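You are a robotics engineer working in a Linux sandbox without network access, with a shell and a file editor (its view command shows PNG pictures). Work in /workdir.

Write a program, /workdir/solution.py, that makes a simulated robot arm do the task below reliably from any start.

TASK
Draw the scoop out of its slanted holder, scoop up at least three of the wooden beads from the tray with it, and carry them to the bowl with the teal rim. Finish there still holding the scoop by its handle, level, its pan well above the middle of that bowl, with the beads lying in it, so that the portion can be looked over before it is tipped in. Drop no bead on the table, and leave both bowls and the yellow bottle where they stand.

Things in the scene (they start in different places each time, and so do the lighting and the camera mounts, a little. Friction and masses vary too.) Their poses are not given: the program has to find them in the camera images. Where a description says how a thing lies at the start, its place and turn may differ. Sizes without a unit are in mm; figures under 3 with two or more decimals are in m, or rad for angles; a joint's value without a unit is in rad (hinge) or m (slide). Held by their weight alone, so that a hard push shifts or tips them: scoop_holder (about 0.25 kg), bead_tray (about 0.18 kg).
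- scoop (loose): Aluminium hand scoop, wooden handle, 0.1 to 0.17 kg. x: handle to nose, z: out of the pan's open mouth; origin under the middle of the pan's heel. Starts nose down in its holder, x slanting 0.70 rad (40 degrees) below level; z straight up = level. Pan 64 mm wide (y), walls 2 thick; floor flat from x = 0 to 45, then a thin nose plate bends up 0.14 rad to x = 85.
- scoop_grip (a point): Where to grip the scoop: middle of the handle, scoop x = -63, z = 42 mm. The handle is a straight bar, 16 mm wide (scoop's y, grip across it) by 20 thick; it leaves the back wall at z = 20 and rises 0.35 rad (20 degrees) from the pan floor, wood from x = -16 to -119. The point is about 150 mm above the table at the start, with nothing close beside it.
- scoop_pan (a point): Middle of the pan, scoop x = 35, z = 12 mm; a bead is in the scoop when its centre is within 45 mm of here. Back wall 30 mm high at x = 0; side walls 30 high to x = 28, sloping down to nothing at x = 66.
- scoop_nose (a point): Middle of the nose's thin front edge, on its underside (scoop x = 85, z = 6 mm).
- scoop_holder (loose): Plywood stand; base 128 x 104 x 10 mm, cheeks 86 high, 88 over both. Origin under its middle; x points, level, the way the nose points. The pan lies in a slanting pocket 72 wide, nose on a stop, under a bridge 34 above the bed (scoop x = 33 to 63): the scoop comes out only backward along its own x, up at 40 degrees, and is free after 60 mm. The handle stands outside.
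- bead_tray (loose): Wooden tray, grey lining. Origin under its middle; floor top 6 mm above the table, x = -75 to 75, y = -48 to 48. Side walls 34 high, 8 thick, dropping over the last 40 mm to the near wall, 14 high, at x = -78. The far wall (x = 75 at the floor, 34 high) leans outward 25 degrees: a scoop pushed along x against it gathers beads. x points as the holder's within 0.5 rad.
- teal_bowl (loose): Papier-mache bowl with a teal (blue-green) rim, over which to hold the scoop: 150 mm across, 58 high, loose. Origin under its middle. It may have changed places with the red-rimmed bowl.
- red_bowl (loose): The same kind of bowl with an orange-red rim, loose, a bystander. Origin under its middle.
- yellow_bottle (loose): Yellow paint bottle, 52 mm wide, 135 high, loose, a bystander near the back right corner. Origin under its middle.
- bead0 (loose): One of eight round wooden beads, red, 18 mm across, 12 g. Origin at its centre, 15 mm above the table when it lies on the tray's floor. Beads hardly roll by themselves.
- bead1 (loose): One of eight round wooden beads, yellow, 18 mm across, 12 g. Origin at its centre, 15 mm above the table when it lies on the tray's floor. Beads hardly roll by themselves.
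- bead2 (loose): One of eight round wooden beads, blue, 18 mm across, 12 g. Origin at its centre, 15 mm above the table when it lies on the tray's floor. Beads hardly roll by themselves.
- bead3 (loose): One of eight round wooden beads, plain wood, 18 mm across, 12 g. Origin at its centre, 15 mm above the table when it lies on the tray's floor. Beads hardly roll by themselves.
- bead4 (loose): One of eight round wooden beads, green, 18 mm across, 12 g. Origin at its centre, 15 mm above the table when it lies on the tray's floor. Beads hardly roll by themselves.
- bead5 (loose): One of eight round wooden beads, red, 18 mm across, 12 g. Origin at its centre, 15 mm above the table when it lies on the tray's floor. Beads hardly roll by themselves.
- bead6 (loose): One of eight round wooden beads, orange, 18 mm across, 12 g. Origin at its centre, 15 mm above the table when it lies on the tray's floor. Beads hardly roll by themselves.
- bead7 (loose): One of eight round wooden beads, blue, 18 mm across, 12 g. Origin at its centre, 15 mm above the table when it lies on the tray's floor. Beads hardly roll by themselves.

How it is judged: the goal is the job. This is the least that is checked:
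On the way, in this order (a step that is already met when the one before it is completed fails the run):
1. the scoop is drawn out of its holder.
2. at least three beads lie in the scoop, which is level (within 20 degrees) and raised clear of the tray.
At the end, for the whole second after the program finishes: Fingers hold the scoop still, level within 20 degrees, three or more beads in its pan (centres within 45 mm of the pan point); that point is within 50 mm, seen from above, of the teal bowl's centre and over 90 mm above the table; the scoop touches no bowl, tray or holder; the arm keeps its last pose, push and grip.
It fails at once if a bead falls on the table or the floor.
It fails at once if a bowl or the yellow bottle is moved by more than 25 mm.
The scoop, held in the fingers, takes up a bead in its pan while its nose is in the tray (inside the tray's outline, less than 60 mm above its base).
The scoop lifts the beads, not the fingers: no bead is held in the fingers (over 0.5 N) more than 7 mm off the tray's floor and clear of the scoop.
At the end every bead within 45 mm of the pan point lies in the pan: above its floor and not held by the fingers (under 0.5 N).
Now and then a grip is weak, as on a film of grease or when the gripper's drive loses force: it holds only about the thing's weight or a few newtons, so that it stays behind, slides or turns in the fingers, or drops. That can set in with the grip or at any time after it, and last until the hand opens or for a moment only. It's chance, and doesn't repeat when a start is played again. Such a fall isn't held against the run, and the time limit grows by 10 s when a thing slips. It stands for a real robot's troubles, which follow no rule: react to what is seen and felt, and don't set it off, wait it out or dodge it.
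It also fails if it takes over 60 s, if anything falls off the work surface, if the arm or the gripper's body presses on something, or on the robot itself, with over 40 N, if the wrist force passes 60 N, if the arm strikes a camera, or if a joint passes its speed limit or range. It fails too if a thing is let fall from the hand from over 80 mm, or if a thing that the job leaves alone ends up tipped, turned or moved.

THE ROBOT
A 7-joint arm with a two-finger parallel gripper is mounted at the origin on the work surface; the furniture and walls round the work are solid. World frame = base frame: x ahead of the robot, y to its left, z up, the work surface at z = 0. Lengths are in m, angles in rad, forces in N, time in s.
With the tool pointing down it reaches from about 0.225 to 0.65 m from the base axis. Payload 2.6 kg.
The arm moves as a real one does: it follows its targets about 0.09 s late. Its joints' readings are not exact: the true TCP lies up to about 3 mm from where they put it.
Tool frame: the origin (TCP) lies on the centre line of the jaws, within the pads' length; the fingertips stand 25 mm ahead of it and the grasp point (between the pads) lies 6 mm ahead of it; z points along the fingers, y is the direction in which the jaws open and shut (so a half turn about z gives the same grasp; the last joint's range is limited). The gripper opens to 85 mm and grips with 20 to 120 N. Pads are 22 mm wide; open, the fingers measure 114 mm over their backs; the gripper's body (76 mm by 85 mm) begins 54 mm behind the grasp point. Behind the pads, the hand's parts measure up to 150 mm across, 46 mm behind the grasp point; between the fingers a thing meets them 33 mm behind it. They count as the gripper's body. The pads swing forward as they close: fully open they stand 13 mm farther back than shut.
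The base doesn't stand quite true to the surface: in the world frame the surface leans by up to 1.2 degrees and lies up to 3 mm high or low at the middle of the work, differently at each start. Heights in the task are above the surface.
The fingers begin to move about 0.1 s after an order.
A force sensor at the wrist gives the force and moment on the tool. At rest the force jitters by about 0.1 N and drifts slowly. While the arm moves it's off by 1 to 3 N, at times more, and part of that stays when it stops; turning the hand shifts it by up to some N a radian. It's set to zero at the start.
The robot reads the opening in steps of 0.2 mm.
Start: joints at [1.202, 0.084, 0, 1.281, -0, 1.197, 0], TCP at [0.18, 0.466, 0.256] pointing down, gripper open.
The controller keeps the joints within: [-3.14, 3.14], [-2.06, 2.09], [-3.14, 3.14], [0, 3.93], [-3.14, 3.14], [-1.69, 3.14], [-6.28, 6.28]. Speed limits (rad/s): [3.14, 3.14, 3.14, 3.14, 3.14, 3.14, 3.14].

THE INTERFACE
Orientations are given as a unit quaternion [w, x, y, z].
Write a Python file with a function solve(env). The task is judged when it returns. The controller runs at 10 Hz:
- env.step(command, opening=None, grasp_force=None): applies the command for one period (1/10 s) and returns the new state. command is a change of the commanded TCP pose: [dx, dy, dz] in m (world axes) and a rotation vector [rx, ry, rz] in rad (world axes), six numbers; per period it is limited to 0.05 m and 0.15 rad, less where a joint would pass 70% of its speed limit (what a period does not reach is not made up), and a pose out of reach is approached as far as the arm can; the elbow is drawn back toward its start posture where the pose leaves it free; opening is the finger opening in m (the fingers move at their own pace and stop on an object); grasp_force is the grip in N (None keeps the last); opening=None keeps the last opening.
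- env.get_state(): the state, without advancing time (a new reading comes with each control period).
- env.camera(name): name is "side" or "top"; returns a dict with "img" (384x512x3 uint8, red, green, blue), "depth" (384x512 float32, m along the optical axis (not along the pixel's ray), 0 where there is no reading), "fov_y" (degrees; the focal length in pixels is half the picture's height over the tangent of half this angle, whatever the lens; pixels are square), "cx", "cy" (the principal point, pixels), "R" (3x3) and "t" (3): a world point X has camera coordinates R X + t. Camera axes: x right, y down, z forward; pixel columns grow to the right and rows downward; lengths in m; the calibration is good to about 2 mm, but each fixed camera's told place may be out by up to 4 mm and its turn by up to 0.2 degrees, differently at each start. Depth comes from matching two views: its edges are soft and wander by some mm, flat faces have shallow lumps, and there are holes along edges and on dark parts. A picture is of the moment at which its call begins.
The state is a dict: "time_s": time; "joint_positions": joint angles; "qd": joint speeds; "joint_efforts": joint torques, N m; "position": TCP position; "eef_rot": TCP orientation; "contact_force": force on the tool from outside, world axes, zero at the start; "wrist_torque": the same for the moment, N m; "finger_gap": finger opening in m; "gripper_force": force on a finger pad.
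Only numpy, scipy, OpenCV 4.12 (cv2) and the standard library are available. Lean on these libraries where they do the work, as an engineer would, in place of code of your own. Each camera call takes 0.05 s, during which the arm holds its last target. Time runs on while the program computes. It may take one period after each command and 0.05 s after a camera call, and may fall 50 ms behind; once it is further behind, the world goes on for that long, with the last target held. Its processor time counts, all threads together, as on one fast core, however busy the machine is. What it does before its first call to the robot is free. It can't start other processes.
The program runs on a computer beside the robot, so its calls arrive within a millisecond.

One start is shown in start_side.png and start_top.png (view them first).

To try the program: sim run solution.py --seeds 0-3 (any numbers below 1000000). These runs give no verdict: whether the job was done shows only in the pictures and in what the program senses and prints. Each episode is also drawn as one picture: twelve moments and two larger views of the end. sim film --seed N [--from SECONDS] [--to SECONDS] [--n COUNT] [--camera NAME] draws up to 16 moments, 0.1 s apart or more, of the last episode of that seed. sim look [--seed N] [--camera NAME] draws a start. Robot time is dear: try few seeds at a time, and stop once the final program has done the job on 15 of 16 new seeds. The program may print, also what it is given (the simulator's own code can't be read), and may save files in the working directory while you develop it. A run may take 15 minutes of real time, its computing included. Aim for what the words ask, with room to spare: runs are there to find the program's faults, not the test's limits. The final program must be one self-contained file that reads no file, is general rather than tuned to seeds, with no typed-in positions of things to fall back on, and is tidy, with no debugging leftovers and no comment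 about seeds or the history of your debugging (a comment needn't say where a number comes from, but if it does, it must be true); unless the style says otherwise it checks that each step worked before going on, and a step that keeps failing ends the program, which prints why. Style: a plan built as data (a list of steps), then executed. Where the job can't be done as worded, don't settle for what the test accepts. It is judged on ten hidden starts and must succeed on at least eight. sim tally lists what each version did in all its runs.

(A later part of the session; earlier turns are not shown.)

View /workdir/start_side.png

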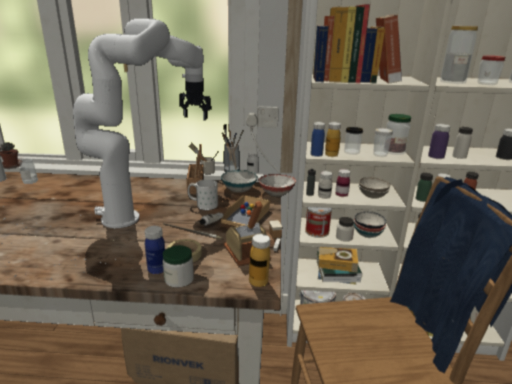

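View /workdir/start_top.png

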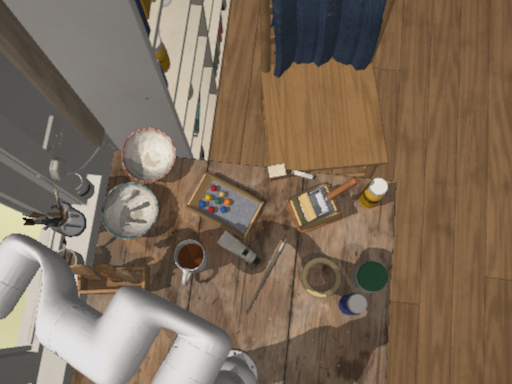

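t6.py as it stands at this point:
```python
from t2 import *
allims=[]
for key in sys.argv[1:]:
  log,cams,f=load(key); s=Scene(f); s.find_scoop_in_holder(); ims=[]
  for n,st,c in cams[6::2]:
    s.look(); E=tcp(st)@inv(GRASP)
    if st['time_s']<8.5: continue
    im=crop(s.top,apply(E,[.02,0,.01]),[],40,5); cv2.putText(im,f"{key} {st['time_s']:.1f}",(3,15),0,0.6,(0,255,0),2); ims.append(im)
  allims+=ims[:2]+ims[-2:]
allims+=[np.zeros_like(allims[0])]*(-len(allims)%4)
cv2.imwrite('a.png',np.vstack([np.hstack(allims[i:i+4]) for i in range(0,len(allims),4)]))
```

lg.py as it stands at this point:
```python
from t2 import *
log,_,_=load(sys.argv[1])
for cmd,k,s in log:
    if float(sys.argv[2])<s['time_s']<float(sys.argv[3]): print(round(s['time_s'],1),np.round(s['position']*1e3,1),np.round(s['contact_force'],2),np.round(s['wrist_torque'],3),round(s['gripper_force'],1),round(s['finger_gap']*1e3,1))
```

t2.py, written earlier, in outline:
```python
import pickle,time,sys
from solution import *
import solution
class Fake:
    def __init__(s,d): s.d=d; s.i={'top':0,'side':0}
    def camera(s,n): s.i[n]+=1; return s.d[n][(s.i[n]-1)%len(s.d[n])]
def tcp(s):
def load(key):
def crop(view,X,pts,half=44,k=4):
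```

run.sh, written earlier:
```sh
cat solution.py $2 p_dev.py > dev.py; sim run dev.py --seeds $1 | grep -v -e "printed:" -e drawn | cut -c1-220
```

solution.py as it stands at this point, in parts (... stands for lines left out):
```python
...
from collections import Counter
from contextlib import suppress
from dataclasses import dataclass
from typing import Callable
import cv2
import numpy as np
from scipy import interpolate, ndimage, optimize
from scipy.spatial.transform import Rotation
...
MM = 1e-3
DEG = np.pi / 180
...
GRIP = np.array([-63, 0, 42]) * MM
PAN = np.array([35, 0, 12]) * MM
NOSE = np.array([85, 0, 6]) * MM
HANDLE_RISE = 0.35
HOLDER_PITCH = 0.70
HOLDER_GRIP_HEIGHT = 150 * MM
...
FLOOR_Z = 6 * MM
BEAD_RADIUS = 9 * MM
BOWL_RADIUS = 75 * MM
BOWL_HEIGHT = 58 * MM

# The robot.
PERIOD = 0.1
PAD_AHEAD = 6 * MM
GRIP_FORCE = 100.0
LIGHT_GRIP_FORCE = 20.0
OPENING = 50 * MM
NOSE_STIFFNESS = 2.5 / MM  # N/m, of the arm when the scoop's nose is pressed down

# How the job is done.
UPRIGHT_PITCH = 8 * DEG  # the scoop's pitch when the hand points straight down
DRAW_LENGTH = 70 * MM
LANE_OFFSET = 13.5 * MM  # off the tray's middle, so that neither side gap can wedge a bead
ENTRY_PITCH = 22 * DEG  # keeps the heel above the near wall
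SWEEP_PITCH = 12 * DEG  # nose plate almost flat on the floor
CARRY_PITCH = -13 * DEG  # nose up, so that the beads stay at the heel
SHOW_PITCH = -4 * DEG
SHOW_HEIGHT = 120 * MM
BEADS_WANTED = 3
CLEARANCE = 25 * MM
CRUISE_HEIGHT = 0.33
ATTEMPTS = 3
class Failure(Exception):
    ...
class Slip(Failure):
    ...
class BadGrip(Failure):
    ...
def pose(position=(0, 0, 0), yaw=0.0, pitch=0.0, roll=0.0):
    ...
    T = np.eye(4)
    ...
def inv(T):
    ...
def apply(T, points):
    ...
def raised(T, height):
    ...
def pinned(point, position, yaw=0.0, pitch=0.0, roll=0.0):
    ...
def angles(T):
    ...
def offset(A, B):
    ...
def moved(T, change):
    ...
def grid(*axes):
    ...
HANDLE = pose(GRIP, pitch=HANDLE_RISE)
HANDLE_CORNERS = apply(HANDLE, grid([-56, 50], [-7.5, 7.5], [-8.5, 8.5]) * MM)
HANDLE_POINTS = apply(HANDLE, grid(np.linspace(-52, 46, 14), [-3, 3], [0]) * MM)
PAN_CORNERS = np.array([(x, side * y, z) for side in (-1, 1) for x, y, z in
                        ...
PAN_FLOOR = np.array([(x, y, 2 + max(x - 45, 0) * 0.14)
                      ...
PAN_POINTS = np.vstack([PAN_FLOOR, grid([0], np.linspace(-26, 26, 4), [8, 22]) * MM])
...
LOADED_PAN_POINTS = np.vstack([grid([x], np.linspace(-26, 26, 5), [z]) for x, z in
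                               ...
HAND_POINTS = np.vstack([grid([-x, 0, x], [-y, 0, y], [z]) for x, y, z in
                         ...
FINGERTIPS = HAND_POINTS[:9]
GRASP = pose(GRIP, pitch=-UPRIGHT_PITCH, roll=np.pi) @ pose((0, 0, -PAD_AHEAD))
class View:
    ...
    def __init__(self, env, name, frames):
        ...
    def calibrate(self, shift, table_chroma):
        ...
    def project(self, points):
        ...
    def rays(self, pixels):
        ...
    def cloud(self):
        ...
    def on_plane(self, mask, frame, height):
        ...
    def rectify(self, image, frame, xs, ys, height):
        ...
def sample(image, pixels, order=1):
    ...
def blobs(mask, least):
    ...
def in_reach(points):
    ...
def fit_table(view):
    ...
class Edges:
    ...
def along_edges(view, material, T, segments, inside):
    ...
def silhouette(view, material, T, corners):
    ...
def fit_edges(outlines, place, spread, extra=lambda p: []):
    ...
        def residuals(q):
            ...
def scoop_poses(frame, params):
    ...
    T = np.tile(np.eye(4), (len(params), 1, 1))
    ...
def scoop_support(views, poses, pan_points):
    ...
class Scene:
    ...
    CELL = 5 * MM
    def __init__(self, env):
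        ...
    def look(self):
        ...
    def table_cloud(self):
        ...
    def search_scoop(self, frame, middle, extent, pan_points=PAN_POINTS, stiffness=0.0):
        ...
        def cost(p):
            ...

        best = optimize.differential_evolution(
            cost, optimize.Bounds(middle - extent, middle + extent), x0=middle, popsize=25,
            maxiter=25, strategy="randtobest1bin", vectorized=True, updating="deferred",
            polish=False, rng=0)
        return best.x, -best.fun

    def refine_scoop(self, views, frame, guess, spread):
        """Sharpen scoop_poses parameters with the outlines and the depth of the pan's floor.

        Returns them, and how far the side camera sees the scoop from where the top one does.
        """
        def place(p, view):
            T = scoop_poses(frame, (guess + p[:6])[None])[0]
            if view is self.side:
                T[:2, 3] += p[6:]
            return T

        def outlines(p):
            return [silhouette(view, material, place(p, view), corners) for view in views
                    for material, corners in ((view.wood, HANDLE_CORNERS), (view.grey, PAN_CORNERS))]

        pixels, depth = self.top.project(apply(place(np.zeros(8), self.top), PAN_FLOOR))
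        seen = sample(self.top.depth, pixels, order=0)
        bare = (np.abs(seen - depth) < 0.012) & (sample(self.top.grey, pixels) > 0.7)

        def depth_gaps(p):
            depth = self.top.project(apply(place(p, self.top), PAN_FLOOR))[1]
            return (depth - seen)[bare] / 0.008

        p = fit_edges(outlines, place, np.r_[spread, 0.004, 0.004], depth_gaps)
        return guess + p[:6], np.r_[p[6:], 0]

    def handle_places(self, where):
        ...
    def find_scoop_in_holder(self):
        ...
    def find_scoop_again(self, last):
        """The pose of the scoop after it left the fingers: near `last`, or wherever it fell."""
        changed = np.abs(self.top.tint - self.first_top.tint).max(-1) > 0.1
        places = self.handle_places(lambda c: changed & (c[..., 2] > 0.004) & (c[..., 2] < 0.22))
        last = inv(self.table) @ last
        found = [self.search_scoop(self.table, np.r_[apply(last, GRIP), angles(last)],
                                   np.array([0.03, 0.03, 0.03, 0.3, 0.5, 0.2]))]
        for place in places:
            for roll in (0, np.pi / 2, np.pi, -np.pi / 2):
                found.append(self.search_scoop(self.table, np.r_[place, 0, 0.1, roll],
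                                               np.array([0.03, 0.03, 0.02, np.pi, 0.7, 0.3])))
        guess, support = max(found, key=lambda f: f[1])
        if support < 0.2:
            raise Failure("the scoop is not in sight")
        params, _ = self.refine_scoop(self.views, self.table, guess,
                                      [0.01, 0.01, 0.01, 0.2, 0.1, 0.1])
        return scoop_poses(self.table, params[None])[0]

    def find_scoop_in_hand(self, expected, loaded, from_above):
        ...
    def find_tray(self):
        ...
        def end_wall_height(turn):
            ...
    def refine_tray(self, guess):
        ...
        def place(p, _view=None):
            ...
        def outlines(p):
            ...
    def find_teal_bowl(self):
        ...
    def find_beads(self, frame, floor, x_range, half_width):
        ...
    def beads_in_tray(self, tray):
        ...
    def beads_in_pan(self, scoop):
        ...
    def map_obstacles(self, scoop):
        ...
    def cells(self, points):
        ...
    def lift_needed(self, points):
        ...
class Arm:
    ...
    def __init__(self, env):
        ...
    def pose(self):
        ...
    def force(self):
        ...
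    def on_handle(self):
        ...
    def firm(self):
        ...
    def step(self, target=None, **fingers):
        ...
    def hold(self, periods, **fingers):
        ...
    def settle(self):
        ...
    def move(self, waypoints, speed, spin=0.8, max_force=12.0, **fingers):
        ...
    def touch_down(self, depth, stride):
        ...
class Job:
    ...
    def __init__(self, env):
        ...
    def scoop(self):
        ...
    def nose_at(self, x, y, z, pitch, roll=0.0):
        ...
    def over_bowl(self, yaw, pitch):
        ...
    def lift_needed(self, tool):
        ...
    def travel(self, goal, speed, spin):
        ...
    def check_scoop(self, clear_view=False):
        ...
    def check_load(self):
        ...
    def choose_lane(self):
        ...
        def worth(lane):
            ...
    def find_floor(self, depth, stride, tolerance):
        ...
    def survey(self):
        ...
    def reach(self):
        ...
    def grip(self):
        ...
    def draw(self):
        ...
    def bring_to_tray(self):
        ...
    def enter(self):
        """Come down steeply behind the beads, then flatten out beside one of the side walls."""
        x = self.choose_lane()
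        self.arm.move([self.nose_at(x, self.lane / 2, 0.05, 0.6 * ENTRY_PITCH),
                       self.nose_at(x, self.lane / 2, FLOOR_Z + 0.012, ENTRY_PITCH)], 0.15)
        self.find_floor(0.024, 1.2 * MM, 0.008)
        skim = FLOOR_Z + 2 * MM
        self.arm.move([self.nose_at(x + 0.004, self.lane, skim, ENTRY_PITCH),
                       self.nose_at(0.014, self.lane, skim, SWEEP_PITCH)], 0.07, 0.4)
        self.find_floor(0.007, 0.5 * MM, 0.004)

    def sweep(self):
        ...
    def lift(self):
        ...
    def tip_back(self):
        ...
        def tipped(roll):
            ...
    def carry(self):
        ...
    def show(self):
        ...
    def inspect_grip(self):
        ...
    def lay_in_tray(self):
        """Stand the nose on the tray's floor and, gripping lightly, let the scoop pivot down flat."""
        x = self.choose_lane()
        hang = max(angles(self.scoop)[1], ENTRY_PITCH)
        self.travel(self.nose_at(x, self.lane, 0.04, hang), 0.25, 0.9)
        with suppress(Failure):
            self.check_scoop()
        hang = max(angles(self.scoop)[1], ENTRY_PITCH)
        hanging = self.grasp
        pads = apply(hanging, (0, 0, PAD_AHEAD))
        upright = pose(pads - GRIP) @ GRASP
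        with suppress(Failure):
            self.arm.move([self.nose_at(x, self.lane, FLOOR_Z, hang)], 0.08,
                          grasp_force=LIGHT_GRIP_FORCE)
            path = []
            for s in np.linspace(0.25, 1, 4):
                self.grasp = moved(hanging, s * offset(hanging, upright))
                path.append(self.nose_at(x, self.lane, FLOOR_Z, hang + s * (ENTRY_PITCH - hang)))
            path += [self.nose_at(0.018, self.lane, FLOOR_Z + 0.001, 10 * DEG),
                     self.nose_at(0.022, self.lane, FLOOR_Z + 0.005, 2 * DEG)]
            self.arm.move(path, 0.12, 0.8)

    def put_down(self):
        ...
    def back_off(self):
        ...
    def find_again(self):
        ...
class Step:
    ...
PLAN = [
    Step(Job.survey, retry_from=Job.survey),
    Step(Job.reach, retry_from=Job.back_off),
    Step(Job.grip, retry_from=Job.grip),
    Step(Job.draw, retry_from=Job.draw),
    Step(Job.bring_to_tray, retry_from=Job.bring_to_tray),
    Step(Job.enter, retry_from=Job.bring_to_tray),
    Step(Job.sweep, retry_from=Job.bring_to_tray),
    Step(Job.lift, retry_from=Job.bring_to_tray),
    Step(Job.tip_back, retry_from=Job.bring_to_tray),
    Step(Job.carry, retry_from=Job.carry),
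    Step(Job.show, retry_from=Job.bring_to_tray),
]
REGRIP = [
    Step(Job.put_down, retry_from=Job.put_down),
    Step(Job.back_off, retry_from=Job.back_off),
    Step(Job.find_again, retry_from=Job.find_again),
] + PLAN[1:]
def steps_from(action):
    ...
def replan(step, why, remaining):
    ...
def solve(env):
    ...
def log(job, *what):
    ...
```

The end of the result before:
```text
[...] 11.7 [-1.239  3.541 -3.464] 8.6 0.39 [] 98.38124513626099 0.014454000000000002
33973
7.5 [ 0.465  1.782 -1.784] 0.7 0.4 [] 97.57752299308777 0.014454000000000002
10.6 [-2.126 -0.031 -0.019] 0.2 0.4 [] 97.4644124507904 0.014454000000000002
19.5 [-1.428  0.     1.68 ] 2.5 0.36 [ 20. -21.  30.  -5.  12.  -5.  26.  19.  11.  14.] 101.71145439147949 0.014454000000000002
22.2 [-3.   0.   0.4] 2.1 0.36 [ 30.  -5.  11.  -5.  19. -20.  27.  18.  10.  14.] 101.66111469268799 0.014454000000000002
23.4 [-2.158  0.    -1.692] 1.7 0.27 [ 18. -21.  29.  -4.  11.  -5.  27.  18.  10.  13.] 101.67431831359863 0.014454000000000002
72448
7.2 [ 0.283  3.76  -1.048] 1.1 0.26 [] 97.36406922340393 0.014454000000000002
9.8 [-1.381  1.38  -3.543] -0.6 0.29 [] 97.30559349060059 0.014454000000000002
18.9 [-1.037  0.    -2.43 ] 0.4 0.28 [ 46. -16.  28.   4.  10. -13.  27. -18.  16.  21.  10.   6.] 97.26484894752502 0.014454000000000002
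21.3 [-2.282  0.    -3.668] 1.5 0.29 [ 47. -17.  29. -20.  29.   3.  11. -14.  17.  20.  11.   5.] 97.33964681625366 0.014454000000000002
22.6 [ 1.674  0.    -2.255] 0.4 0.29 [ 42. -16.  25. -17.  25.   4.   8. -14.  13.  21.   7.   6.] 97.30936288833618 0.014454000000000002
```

```bash
cd /workdir; bash run.sh 8,9,11,12; python3 t6.py 10271 14355 83275 94720
```

View /workdir/a.png

```text
seed 8: ran (23.72 s, 1.02 s of it while the program computed)
  peaks (forces smoothed over 0.04 s; joint_speed as a share of its limit): {'wrist_N': 2.95, 'joint_speed': 0.39}
      0.0 beads 8 scoop [ 0.46 -0.22  0.15] 101.67 tray [0.42 0.07] 84.13 bowl [ 0.54  0.29 -0.  ]
      6.8 in hand [-0.13  1.3  -1.01] 0.83 0.25
      9.1 in hand [-2.57  0.12 -0.99] -0.73 0.34
      9.1 tray [0.17 0.63 0.26] 8
     12.1 floor 3.86
     14.2 floor -0.29
     18.1 in hand [1.93 0.   4.76] 1.55 0.4
     18.1 pan 6 [ 34. -11.   9.  -6.  24.   3.  19. -22.   9.  14.  28.  20.]
     20.9 in hand [2.86 0.   9.64] 5.41 0.28
     22.2 in hand [1.8  0.   2.15] 0.94 0.25
     22.2 pan 6 [ 34. -12.  25.   3.  20. -22.  11.  -4.  10.  14.  29.  20.]
     22.4 end [  0.   0. 120.] [93.22 -4.   -0.  ]
    The scoop holds the beads level over the teal bowl.
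    log 10271
seed 9: ran (24.3 s, 1.3 s of it while the program computed)
  peaks (forces smoothed over 0.04 s; joint_speed as a share of its limit): {'wrist_N': 2.58, 'joint_speed': 0.39}
      0.0 beads 8 scoop [ 0.45 -0.26  0.15] 103.8 tray [0.47 0.1 ] 105.42 bowl [0.34 0.31 0.  ]
      7.2 in hand [ 1.19 -0.07 -3.42] -0.08 0.28
      9.7 in hand [-0.01 -0.09 -0.61] -0.06 0.39
      9.7 tray [-0.03 -0.01 -0.09] 8
     12.8 floor 1.38
     14.9 floor 0.15
     18.7 in hand [0.48 0.   0.36] 0.68 0.36
     18.7 pan 5 [ 27.  17.  29.  -2.  10.   0.   9. -20.   8.  17.]
     21.5 in hand [ 0.14  0.   -1.22] -0.15 0.3
     22.7 in hand [-2.82  0.    2.72] 2.34 0.27
     22.7 pan 5 [ 27.  16.  26.  -3.  10.   0.  10. -20.   9.  17.]
     23.0 end [  0.   0. 120.] [112.45  -4.     0.  ]
    The scoop holds the beads level over the teal bowl.
    log 14355
seed 11: ran (26.69 s, 1.39 s of it while the program computed)
  peaks (forces smoothed over 0.04 s; joint_speed as a share of its limit): {'wrist_N': 12.3, 'joint_speed': 0.37}
      0.0 beads 8 scoop [ 0.45 -0.24  0.15] 91.65 tray [0.45 0.1 ] 107.74 bowl [ 0.53  0.28 -0.  ]
      7.0 in hand [-0.03  3.5  -1.61] 0.18 0.29
      9.4 in hand [-0.35  2.14 -3.01] -1.05 0.37
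      9.4 tray [ 0.09 -0.41 -0.22] 8
    10.9 s, enter: something is in the way
     12.2 in hand [-0.45  0.82  0.68] 9.88 0.34
     12.2 tray [ 0.05 -0.1   0.04] 8
     15.5 floor -2.56
     17.8 floor -0.8
     21.6 in hand [ 1.29  0.   -4.01] -0.53 0.4
     21.6 pan 5 [ 13. -21.  30. -11.  30.  15.  14.   2.  12.  20.]
     23.9 in hand [ 2.36  0.   -0.58] 1.6 0.28
     25.1 in hand [ 3.9   0.   -2.37] -0.17 0.27
     25.1 pan 4 [ 27.  12.  28. -10.  13.   3.  14. -19.]
     25.4 end [  0.   0. 120.] [98.13 -4.    0.  ]
    The scoop holds the beads level over the teal bowl.
    log 83275
seed 12: ran (23.64 s, 1.34 s of it while the program computed)
  peaks (forces smoothed over 0.04 s; joint_speed as a share of its limit): {'wrist_N': 4.82, 'joint_speed': 0.35}
      0.0 beads 8 scoop [ 0.43 -0.24  0.15] 86.69 tray [0.45 0.09] 94.03 bowl [ 0.36  0.29 -0.  ]
      6.8 in hand [-0.21  6.44 -0.29] 1.49 0.41
      9.3 in hand [1.07 3.09 2.93] 1.96 0.42
      9.3 tray [-0.03 -0.21 -0.14] 8
     12.4 floor 0.78
     14.4 floor 0.67
     18.1 in hand [-1.03  0.   -4.95] -1.6 0.42
     18.1 pan 5 [ 28. -22.  10. -21.  29.  13.  14.  -3.  11.  15.]
     20.7 in hand [-2.29  0.   -1.25] -0.43 0.33
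     22.0 in hand [ 2.04  0.   -2.08] -1.19 0.25
     22.0 pan 5 [ 28. -22.  28.  12.  13.  -4.  10. -21.  10.  14.]
     22.3 end [  0.  -0. 120.] [109.56  -4.     0.  ]
    The scoop holds the beads level over the teal bowl.
    log 94720
4 run
```

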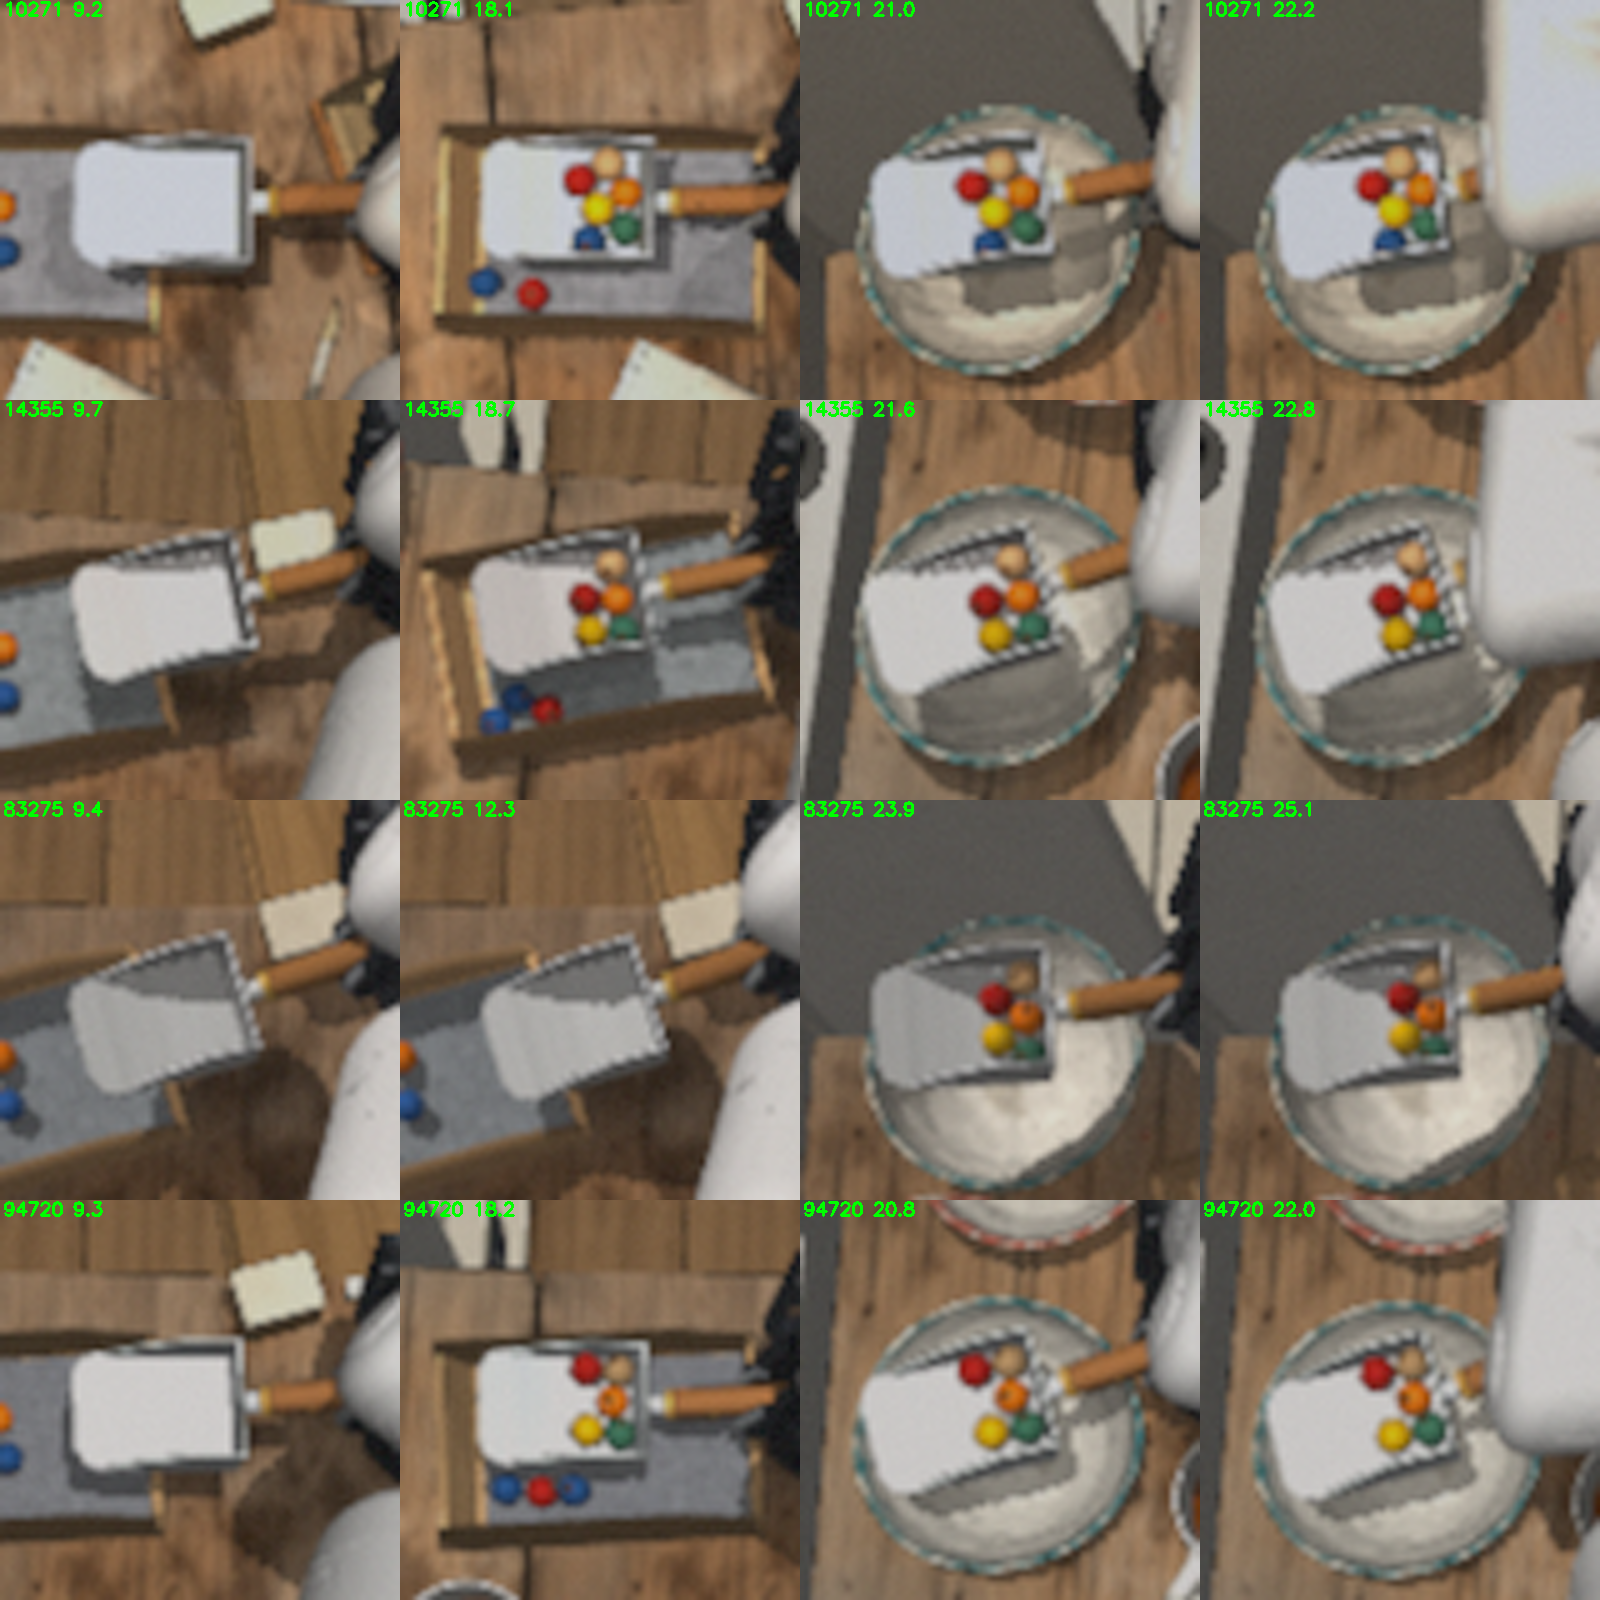

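```bash
cd /workdir; python3 - <<'E'
s=open('solution.py').read()
s=s.replace("FLOOR_Z + 0.012, ENTRY_PITCH)], 0.15)","FLOOR_Z + 0.012, ENTRY_PITCH)], 0.15,\n                      max_force=6)")
open('solution.py','w').write(s)
E
cat > inj.tpl <<'E'

_s0=solve
class _Inj:
    """dev only: MODE at time T0"""
    def __init__(s,e): s.e=e; s.t=0; s.on=False; s.done=False; s.n=0
    def get_state(s): return s.e.get_state()
    def camera(s,n): return s.e.camera(n)
    def step(s,c,opening=None,grasp_force=None):
        if not s.done and s.t>=T0: s.on=True; s.done=True; print('INJECT','MODE',s.t)
        if s.on and opening: s.on=False
        if s.on:
            s.n+=1
            if 'MODE'=='drop': opening=0.023
            if 'MODE'=='weak': grasp_force=20
            if 'MODE'=='hang':
                opening=0.0163 if s.n<=NN else 0.0
        st=dict(s.e.step(c,opening=opening,grasp_force=grasp_force)); s.t=st['time_s']; return st
def solve(env): _s0(_Inj(env))
E
cat > inj.sh <<'E'
sed "s/MODE/$2/g; s/T0/$3/; s/NN/${4:-2}/" inj.tpl > inj.py; bash run.sh $1 inj.py
E
bash inj.sh 13 weak 8.2; bash inj.sh 14 drop 8.6
```

```text
seed 13: ran (24.0 s, 1.0 s of it while the program computed)
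  peaks (forces smoothed over 0.04 s; joint_speed as a share of its limit): {'wrist_N': 2.65, 'joint_speed': 0.34}
      0.0 beads 8 scoop [ 0.47 -0.24  0.15] 83.02 tray [0.46 0.07] 105.12 bowl [0.38 0.31 0.  ]
      6.8 in hand [ 2.19  2.45 -4.81] 1.34 0.36
    INJECT weak 8.2417
      9.1 in hand [1.11 0.91 0.91] 1.03 0.37
      9.1 tray [ 0.01 -0.13 -0.04] 8
     12.2 floor 0.13
     14.4 floor -0.08
     18.2 in hand [ 1.94  0.   -0.17] 1.12 0.38
     18.2 pan 5 [ 12.  17.  29. -19.  26.   6.  11.  -4.  11. -20.]
     21.1 in hand [3.92 0.   1.68] 0.88 0.32
     22.4 in hand [ 3.38  0.   -3.77] -1.41 0.33
     22.4 pan 5 [ 11.  17.  28. -19.  26.   6.  11.  -4.  10. -19.]
     22.7 end [  0.   0. 120.] [108.82  -4.     0.  ]
    The scoop holds the beads level over the teal bowl.
    log 38444
1 run
seed 14: ran (31.03 s, 1.73 s of it while the program computed)
  peaks (forces smoothed over 0.04 s; joint_speed as a share of its limit): {'wrist_N': 5.34, 'joint_speed': 0.48}
      0.0 beads 8 scoop [ 0.49 -0.23  0.15] 126.81 tray [0.44 0.08] 80.08 bowl [0.38 0.31 0.  ]
      6.7 in hand [ 0.28 -1.62  0.17] 0.45 0.35
    INJECT drop 8.6833
    8.9 s, bring_to_tray: the handle has left the fingers
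     11.2 found [ 405.41 -116.87   51.7 ] [81.37 -3.4  -2.04] False
     15.8 in hand [-0.17  2.82 -3.15] -0.12 0.36
     16.5 in hand [ 0.19  2.82 -3.77] 0.14 0.38
     16.5 tray [-0.02 -0.01 -0.06] 8
     19.7 floor -1.32
     21.7 floor 0.62
     25.5 in hand [ 2.    0.   -3.61] -1.08 0.31
     25.5 pan 5 [ 27. -21.  43. -10.  26.  -1.  12. -11.  12.   8.]
     28.2 in hand [-1.05  0.   -0.96] 0.74 0.33
     29.4 in hand [0.12 0.   2.73] 2.27 0.29
     29.4 pan 5 [ 26. -22.  43. -12.  25.  -3.  11. -13.  11.   7.]
     29.7 end [  0.   0. 120.] [109.01  -4.     0.  ]
    The scoop holds the beads level over the teal bowl.
    log 81104
1 run
```

```bash
cd /workdir; python3 lg.py 38444 8 9.3; sed -i "s/if 'MODE'=='weak': grasp_force=20/if 'MODE'=='weak': grasp_force=20; opening=0.0/" inj.tpl; sed -i "s/s.t=st\['time_s'\]; return st/s.t=st['time_s']\n        if s.on and 'MODE'=='weak': print('real',st['gripper_force']) if s.n<5 else 0; st['gripper_force']=25.\n        return st/" inj.tpl; bash inj.sh 13 weak 8.2
```

View /workdir/pics/film_30_14.png

```text
8.0 [ 480.  -225.4  207.7] [ 0.01 -1.05 -0.3 ] [ 0.088 -0.028  0.018] 97.5 14.7
8.1 [ 483.9 -209.2  195.8] [ 1.01 -0.19 -1.01] [ 0.028 -0.032  0.007] 97.5 14.7
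8.2 [ 487.8 -193.2  184. ] [ 0.45 -0.43 -1.66] [-0.033 -0.055  0.015] 97.5 14.7
8.3 [ 491.5 -177.9  172.7] [-0.    0.81 -1.93] [-0.062 -0.049  0.019] 97.5 14.7
8.4 [ 495.  -163.5  162.1] [ 1.96  0.43 -0.75] [-0.135 -0.061  0.017] 97.5 14.7
8.5 [ 498.2 -150.4  152.5] [ 0.44  0.18 -1.73] [-0.166 -0.063  0.021] 97.5 14.7
8.6 [ 500.9 -139.   144.1] [ 2.1  -0.3  -0.43] [-0.217 -0.071  0.018] 97.5 14.7
8.7 [ 503.2 -129.6  137.2] [ 0.68 -1.9  -0.8 ] [-0.243 -0.069 -0.003] 97.5 14.7
8.8 [ 504.8 -122.7  132.1] [ 0.28 -1.26 -1.42] [-0.268 -0.085  0.002] 97.5 14.7
8.9 [ 505.8 -118.5  128.9] [ 0.13 -1.02 -2.37] [-0.265 -0.085  0.011] 97.5 14.7
9.0 [ 506.2 -117.   127.9] [ 0.93 -1.12 -1.56] [-0.285 -0.081  0.009] 97.5 14.7
9.1 [ 506.3 -117.   127.9] [ 0.76 -1.38 -1.3 ] [-0.302 -0.084  0.047] 97.5 14.7
seed 13: ran (34.86 s, 2.76 s of it while the program computed)
  peaks (forces smoothed over 0.04 s; joint_speed as a share of its limit): {'wrist_N': 5.7, 'joint_speed': 0.41}
      0.0 beads 8 scoop [ 0.47 -0.24  0.15] 83.02 tray [0.46 0.07] 105.12 bowl [0.38 0.31 0.  ]
      6.7 in hand [ 2.56  2.17 -5.02] 1.17 0.38
    INJECT weak 8.2833
    real 97.47438311576843
    8.4 s, bring_to_tray: the grip has weakened
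    real 97.4449074268341
    real 97.43436098098755
      8.6 in hand [ 1.61  1.35 -1.45] -0.14 0.31
    8.6 s, inspect_grip: the grip is weak
    real 97.43085622787476
      9.7 in hand [-1.51  4.74 -0.69] 1.68 0.19
     14.2 found [477.52 -64.87  46.57] [107.7   -2.6   -8.03] False
     19.9 in hand [2.23 6.72 5.4 ] 2.11 0.3
     20.8 in hand [9.54 0.55 2.37] 2.16 0.34
     20.8 tray [ 0.02 -0.21  0.1 ] 8
     23.6 floor 2.15
     25.5 floor 1.06
     29.2 in hand [-1.48  0.    2.62] 0.68 0.44
     29.2 pan 5 [ 18. -21.  46.  -3.  26.  -4.  36. -21.   9.  -6.]
     32.1 in hand [-0.88  0.    1.84] 0.71 0.3
     33.3 in hand [ 2.2   0.   -0.67] 0.91 0.27
     33.3 pan 5 [ 45.  -3.  18. -21.  26.  -4.  36. -21.   9.  -6.]
     33.6 end [  0.   0. 120.] [108.85  -4.     0.  ]
    The scoop holds the beads level over the teal bowl.
    log 38444
1 run
```

```text
The path /workdir/pics/film_30_14.png does not exist. Please provide a valid path.
```

```bash
cd /workdir; cat > t7.py <<'E'
from t2 import *
ims=[]
for key in sys.argv[1:]:
  log,cams,f=load(key); s=Scene(f); T0=s.find_scoop_in_holder(); last=T0
  for n,st,c in cams[6::2]:
    s.look(); E=tcp(st)@inv(GRASP)
    if st['finger_gap']<0.03: last=E; continue
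    t=time.time(); 
    try: T=s.find_scoop_again(last)
    except Failure as e: print(e); T=last
    print(key,st['time_s'],apply(T,GRIP)/MM,angles(inv(s.table)@T)/DEG,scoop_support(s.views,T[None],PAN_POINTS),time.time()-t)
    ims.append(np.vstack([crop(v,apply(T,[-.01,0,.02]),[(apply(T,silhouette(v,v.grey,T,c).points),(0,255,0),1) for c in (HANDLE_CORNERS,PAN_CORNERS)],50,5) for v in s.views]))
cv2.imwrite('a.png',np.hstack(ims))
E
OMP_NUM_THREADS=1 python3 t7.py 38444 81104; python3 lg.py 38444 9.6 12.5;  python3 lg.py 38444 17.5 20
```

View /workdir/a.png

```text
38444 14.2917 [477.549 -64.874  46.451] [107.685  -2.037  -8.386] [0.469] 1.9911258220672607
81104 11.2333 [ 405.412 -116.869   51.699] [81.33  -3.64  -1.413] [0.616] 0.9488449096679688
9.7 [479.4 -67.2 151.4] [ 0.27 -0.39 -0.93] [0.081 0.016 0.003] 97.4 14.7
10.0 [479.5 -68.  151.1] [ 0.31 -0.31 -0.97] [0.083 0.012 0.018] 97.4 14.7
10.1 [479.6 -68.  149.4] [ 0.84 -0.7  -1.05] [0.089 0.03  0.01 ] 97.4 14.7
10.2 [479.5 -68.  145.3] [ 0.9   0.2  -0.84] [0.083 0.018 0.005] 97.4 14.7
10.3 [479.5 -68.1 139.6] [-0.11 -0.86 -0.3 ] [0.07  0.02  0.008] 97.4 14.7
10.4 [479.4 -68.2 132.7] [ 0.24 -0.28 -0.95] [0.089 0.015 0.004] 97.4 14.7
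10.5 [479.3 -68.3 125.3] [-0.66 -0.39 -0.18] [ 0.075  0.028 -0.005] 97.4 14.7
10.6 [479.2 -68.4 118. ] [ 0.37 -0.85 -1.18] [0.082 0.019 0.013] 97.4 14.7
10.7 [479.  -68.5 111.4] [ 0.51  0.06 -1.48] [ 0.103 -0.027  0.003] 97.4 14.7
10.8 [479.1 -68.5 106.2] [ 1.03  0.07 -1.55] [ 0.117 -0.065 -0.004] 97.4 14.7
10.9 [479.2 -68.6 103. ] [ 0.19 -1.99  3.09] [0.028 0.073 0.032] 97.7 14.7
11.0 [479.5 -68.9 102.4] [-0.67 -1.51  4.73] [0.186 0.405 0.132] 98.0 14.7
11.1 [479.6 -68.1 101.6] [ 1.   -2.75  4.06] [-0.062  0.087  0.051] 98.0 14.7
11.2 [478.7 -63.6  96.4] [ 1.93 -1.65  3.63] [ 0.001 -0.028 -0.004] 97.9 14.7
11.3 [476.5 -56.5  86. ] [ 1.48 -1.71  2.4 ] [ 0.065 -0.019 -0.005] 97.9 14.7
11.4 [474.8 -52.4  74.8] [ 1.34  0.25 -0.08] [-0.013 -0.031 -0.01 ] 97.8 14.7
11.5 [474.7 -53.   66.6] [ 0.71 -2.65  0.83] [-0.101 -0.015  0.025] 97.9 14.7
11.6 [475.2 -55.3  61.6] [-0.37 -1.89  0.41] [0.102 0.105 0.096] 97.9 14.7
11.7 [475.5 -56.3  59.7] [-0.26 -1.38  1.58] [0.194 0.116 0.091] 97.9 14.7
11.8 [475.5 -56.1  59.4] [ 0.4  -1.    0.08] [-0.061 -0.031 -0.003] 0.0 27.8
11.9 [475.5 -55.8  59.5] [ 0.71 -1.12  0.23] [-0.047 -0.029  0.009] 0.0 42.7
12.0 [475.5 -55.7  59.5] [ 0.59 -1.39 -0.28] [-0.059 -0.028  0.021] 0.0 49.9
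12.1 [475.3 -55.7  60.3] [ 0.52 -1.07 -0.54] [-0.053 -0.021  0.001] 0.0 49.9
12.2 [475.2 -56.4  65.1] [ 0.06 -0.45 -0.61] [-0.053 -0.018 -0.001] 0.0 49.9
12.3 [475.7 -58.1  76.6] [ 0.29 -0.43 -1.44] [-0.035 -0.025  0.016] 0.0 49.9
12.4 [476.6 -60.3  94.6] [ 0.49 -0.33 -1.22] [-0.051 -0.021  0.016] 0.0 49.9
17.5 [451.9 -59.5 132.8] [ 0.23 -1.3  -0.27] [-0.117  0.03   0.005] 0.0 49.9
17.6 [452.7 -59.8 132.9] [ 0.43 -1.21  0.24] [-0.101  0.04   0.014] 0.0 49.9
17.7 [454.1 -60.2 129.7] [ 0.49 -1.5   0.25] [-0.099  0.035  0.   ] 0.0 49.9
17.8 [456.7 -60.8 122.1] [-0.48 -1.61 -0.32] [-0.09   0.036 -0.008] 0.0 49.9
17.9 [460.  -61.7 111.2] [-0.99 -1.71  0.54] [-0.083  0.047 -0.006] 0.0 49.9
18.0 [463.9 -62.7  98.3] [ 0.02 -1.2   0.4 ] [-0.083  0.048 -0.004] 0.0 49.9
18.1 [467.9 -63.7  85. ] [ 1.   -0.96 -0.62] [-0.101  0.043 -0.008] 0.0 49.9
18.2 [471.6 -64.7  72.5] [ 0.22 -1.69 -1.3 ] [-0.102  0.046 -0.002] 0.0 49.9
18.3 [474.5 -65.5  62.3] [-0.   -0.88 -1.04] [-0.089  0.031  0.011] 0.0 49.9
18.4 [476.4 -65.9  55.5] [ 0.94 -0.35 -0.68] [-0.095  0.044 -0.005] 0.0 49.9
18.5 [477.2 -66.2  53.1] [ 0.4  -1.79 -0.81] [-0.106  0.02   0.006] 0.0 49.9
18.6 [477.4 -66.3  53. ] [ 0.51 -1.33 -0.24] [-0.094  0.051 -0.004] 0.0 49.9
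18.7 [477.5 -66.3  53.2] [ 0.41 -1.3  -0.41] [-0.097  0.025  0.01 ] 0.0 36.8
18.8 [477.6 -66.3  53.3] [ 0.49 -1.47 -0.37] [-0.096  0.047  0.008] 0.0 21.7
18.9 [477.8 -66.3  53.8] [-0.64 -1.23  3.7 ] [0.328 0.388 0.074] 97.1 15.3
19.0 [477.8 -66.2  53.9] [-0.71 -1.16  3.29] [0.274 0.372 0.088] 97.0 15.3
19.1 [477.8 -66.2  53.9] [-0.56 -1.21  3.29] [0.273 0.387 0.069] 97.0 15.3
19.2 [477.6 -66.1  54.4] [-0.23 -0.55  0.98] [0.139 0.273 0.04 ] 97.1 15.3
19.3 [477.2 -66.   57.5] [ 0.33 -1.4  -1.04] [-0.259  0.034  0.01 ] 97.0 15.1
19.4 [477.  -66.1  64.8] [ 0.11 -0.11 -1.98] [-0.263  0.01  -0.004] 96.9 15.1
19.5 [477.2 -66.2  74.4] [-0.09 -1.31 -1.87] [-0.256  0.027  0.019] 96.9 15.1
19.6 [477.5 -66.3  83.8] [ 1.07 -1.28 -1.13] [-0.224  0.023 -0.001] 97.0 15.1
19.7 [477.7 -66.4  90.6] [ 0.28 -1.96 -0.77] [-0.246  0.011 -0.003] 97.0 15.1
19.8 [477.8 -66.5  93.4] [ 0.42 -1.56 -1.46] [-0.236  0.015 -0.001] 97.0 15.1
19.9 [477.6 -66.4  93.4] [ 0.01 -1.24 -1.73] [-0.244  0.029 -0.001] 97.0 15.1
```

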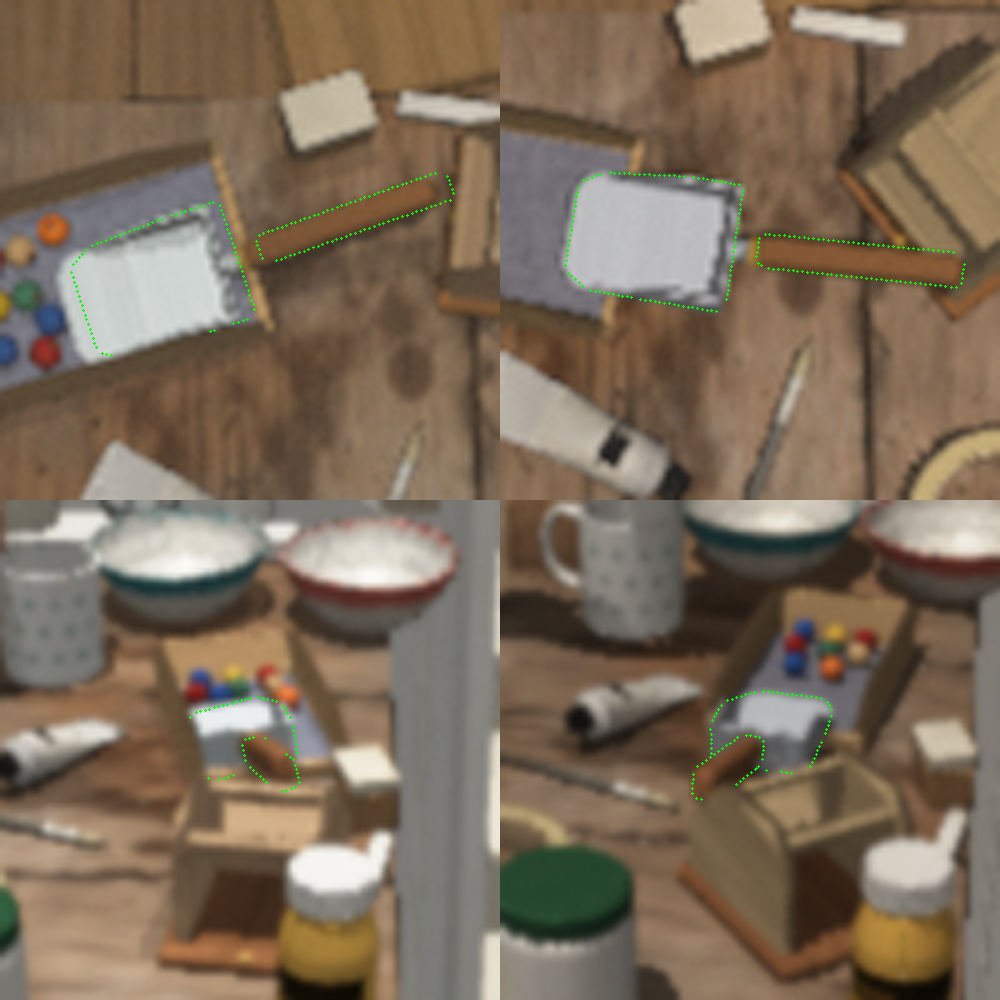

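```bash
cd /workdir; python3 - <<'E'
s=open('solution.py').read()
def rep(a,b):
    global s
    assert s.count(a)==1,(s.count(a),a); s=s.replace(a,b)
rep("def refine_scoop(self, views, frame, guess, spread):","def refine_scoop(self, views, frame, guess, spread, pan_outline=True):")
rep('''            return [silhouette(view, material, place(p, view), corners) for view in views
                    for material, corners in ((view.wood, HANDLE_CORNERS), (view.grey, PAN_CORNERS))]
''','''            handle = [silhouette(v, v.wood, place(p, v), HANDLE_CORNERS) for v in views]
            return handle + [silhouette(v, v.grey, place(p, v), PAN_CORNERS)
                             for v in views if pan_outline]
''')
rep('''        params, _ = self.refine_scoop(self.views, self.table, guess,
                                      [0.01, 0.01, 0.01, 0.2, 0.1, 0.1])
''','''        # The pan may lie on the tray's lining, which is as grey: its outline is no guide.
        params, _ = self.refine_scoop(self.views, self.table, guess,
                                      [0.01, 0.01, 0.005, 0.2, 0.1, 0.1], pan_outline=False)
        if abs(params[5]) < 10 * DEG:  # it stands on its flat underside
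            params[5] = 0
''')
rep("LIGHT_GRIP_FORCE = 20.0\n","LOOSE_OPENING = 15.6 * MM  # the pads still pinch the handle, but let it turn\n")
rep('''            self.arm.move([self.nose_at(x, self.lane, FLOOR_Z, hang)], 0.08,
                          grasp_force=LIGHT_GRIP_FORCE)
''','''            self.arm.move([self.nose_at(x, self.lane, FLOOR_Z + 0.002, hang)], 0.08)
''')
rep("path.append(self.nose_at(x, self.lane, FLOOR_Z, hang + s * (ENTRY_PITCH - hang)))","path.append(self.nose_at(x, self.lane, FLOOR_Z + 0.002,\n                                         hang + s * (ENTRY_PITCH - hang)))")
rep("self.arm.move(path, 0.12, 0.8)","self.arm.move(path, 0.12, opening=LOOSE_OPENING)")
rep("self.nose_at(0.018, self.lane, FLOOR_Z + 0.001, 10 * DEG)","self.nose_at(0.018, self.lane, FLOOR_Z + 0.002, 10 * DEG)")
rep("self.nose_at(0.022, self.lane, FLOOR_Z + 0.005, 2 * DEG)","self.nose_at(0.022, self.lane, FLOOR_Z + 0.006, 2 * DEG)")
open('solution.py','w').write(s)
t=open('inj.tpl').read()
t=t.replace("if s.on and opening: s.on=False","if s.on and opening and (opening>0.03 or 'MODE'=='hang'): s.on=False").replace("if 'MODE'=='weak': grasp_force=20; opening=0.0","if 'MODE'=='weak': opening=0.01575").replace("        if s.on and 'MODE'=='weak': print('real',st['gripper_force']) if s.n<5 else 0; st['gripper_force']=25.\n","")
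open('inj.tpl','w').write(t)
E
OMP_NUM_THREADS=1 python3 t7.py 38444 81104; bash inj.sh 15 hang 8.4 3;  bash inj.sh 16 drop 7.5; bash inj.sh 17 weak 6.0
```

```text
38444 14.2917 [474.622 -56.884  48.11 ] [107.591   0.048   0.   ] [0.517] 2.123889923095703
81104 11.2333 [ 405.008 -116.129   53.98 ] [82.7   -1.763  0.   ] [0.648] 1.042470932006836
seed 15: ran (33.27 s, 3.57 s of it while the program computed)
  peaks (forces smoothed over 0.04 s; joint_speed as a share of its limit): {'wrist_N': 50.15, 'joint_speed': 0.45}
      0.0 beads 8 scoop [ 0.45 -0.24  0.15] 73.57 tray [0.47 0.1 ] 103.93 bowl [0.53 0.29 0.01]
      6.8 in hand [ 1.41  3.76 -4.57] 1.31 0.29
    INJECT hang 8.4583
    8.7 s, bring_to_tray: the grip has weakened
      8.9 in hand [ -6.24   7.24 -38.55] 18.61 0.03
    8.9 s, inspect_grip: the scoop is not seen in the fingers
     11.7 found [ 504.74 -125.65   64.19] [108.1   12.05 -13.16] False
    15.2 s, reach: something is in the way
    15.4 s, back_off: something is in the way
     17.6 found [ 505.87 -125.32   63.16] [108.63  11.57 -12.87] False
    20.9 s, reach: something is in the way
     23.2 found [ 506.09 -125.32   62.42] [108.63  11.69 -12.64] False
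    26.4 s, reach: something is in the way
     28.7 found [ 506.14 -125.31   62.71] [108.44  11.38 -12.2 ] False
    32.0 s, reach: something is in the way
    Giving up: reach keeps failing.
    log 5876
1 run
seed 16: ran (33.84 s, 2.84 s of it while the program computed)
  peaks (forces smoothed over 0.04 s; joint_speed as a share of its limit): {'wrist_N': 4.96, 'joint_speed': 0.58}
      0.0 beads 8 scoop [ 0.45 -0.27  0.15] 103.21 tray [0.42 0.09] 94.57 bowl [ 0.38  0.31 -0.  ]
      7.4 in hand [ 1.08  2.54 -2.16] 0.54 0.41
    INJECT drop 7.6833
    7.9 s, bring_to_tray: the handle has left the fingers
     10.1 found [ 479.28 -418.76   44.56] [104.6   -3.27   0.23] False
     16.1 in hand [3.33 2.34 1.94] 0.77 0.43
     19.4 in hand [-0.04  1.51  0.55] 1.21 0.49
     19.4 tray [-0.51 -0.07 -0.11] 8
     22.3 floor 2.32
     24.6 floor -0.7
     28.4 in hand [-2.98  0.   -2.47] -0.03 0.43
     28.4 pan 5 [ 19. -21.  10.  -5.  33.  -8.  22.   6.   9.  19.]
     31.1 in hand [-1.21  0.    1.19] 1.67 0.36
     32.3 in hand [ 4.3   0.   -1.62] 0.93 0.31
     32.3 pan 5 [ 19. -19.  23.   8.  34.  -7.  10.  -4.  11.  20.]
     32.5 end [  0.   0. 120.] [109.28  -4.     0.  ]
    The scoop holds the beads level over the teal bowl.
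    log 9926
1 run
seed 17: ran (33.56 s, 1.66 s of it while the program computed)
  peaks (forces smoothed over 0.04 s; joint_speed as a share of its limit): {'wrist_N': 6.29, 'joint_speed': 0.39}
      0.0 beads 8 scoop [ 0.45 -0.25  0.15] 102.03 tray [0.46 0.06] 74.71 bowl [0.54 0.29 0.01]
    INJECT weak 6.0167
    6.2 s, draw: the grip has weakened
      6.4 in hand [ 0.11  5.23 -1.  ] 0.88 0.27
    6.4 s, inspect_grip: the grip is weak
      9.6 found [ 443.41 -251.36  151.65] [92.5  39.1  11.24] False
     14.0 in hand [  4.57   4.16 -12.71] 3.14 0.31
    14.0 s, draw: the scoop has not followed the hand
     14.7 in hand [-1.42  1.81  4.49] -1.06 0.3
     16.9 in hand [-4.47  0.05  3.62] -2.46 0.38
     16.9 tray [-0.18 -0.37 -0.15] 8
     19.9 floor 1.3
     22.0 floor 0.31
     25.8 in hand [0.97 0.   0.91] 0.89 0.35
     25.8 pan 5 [  9. -10.  26.   1.  41.  21.  10.   9.  74. -35.]
     27.8 in hand [0.13 0.   1.41] 0.95 0.38
     27.8 pan 4 [ 10. -10.   9.   8.  26.   3.  40.  21.]
     30.7 in hand [0.7  0.   3.91] 2.74 0.31
     32.0 in hand [ 0.73  0.   -3.65] -1.32 0.28
     32.0 pan 4 [28.  4. 11.  9. 41. 20. 11. -9.]
     32.3 end [  0.   0. 120.] [93.21 -4.    0.  ]
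    The scoop holds the beads level over the teal bowl.
    log 5265
1 run
```

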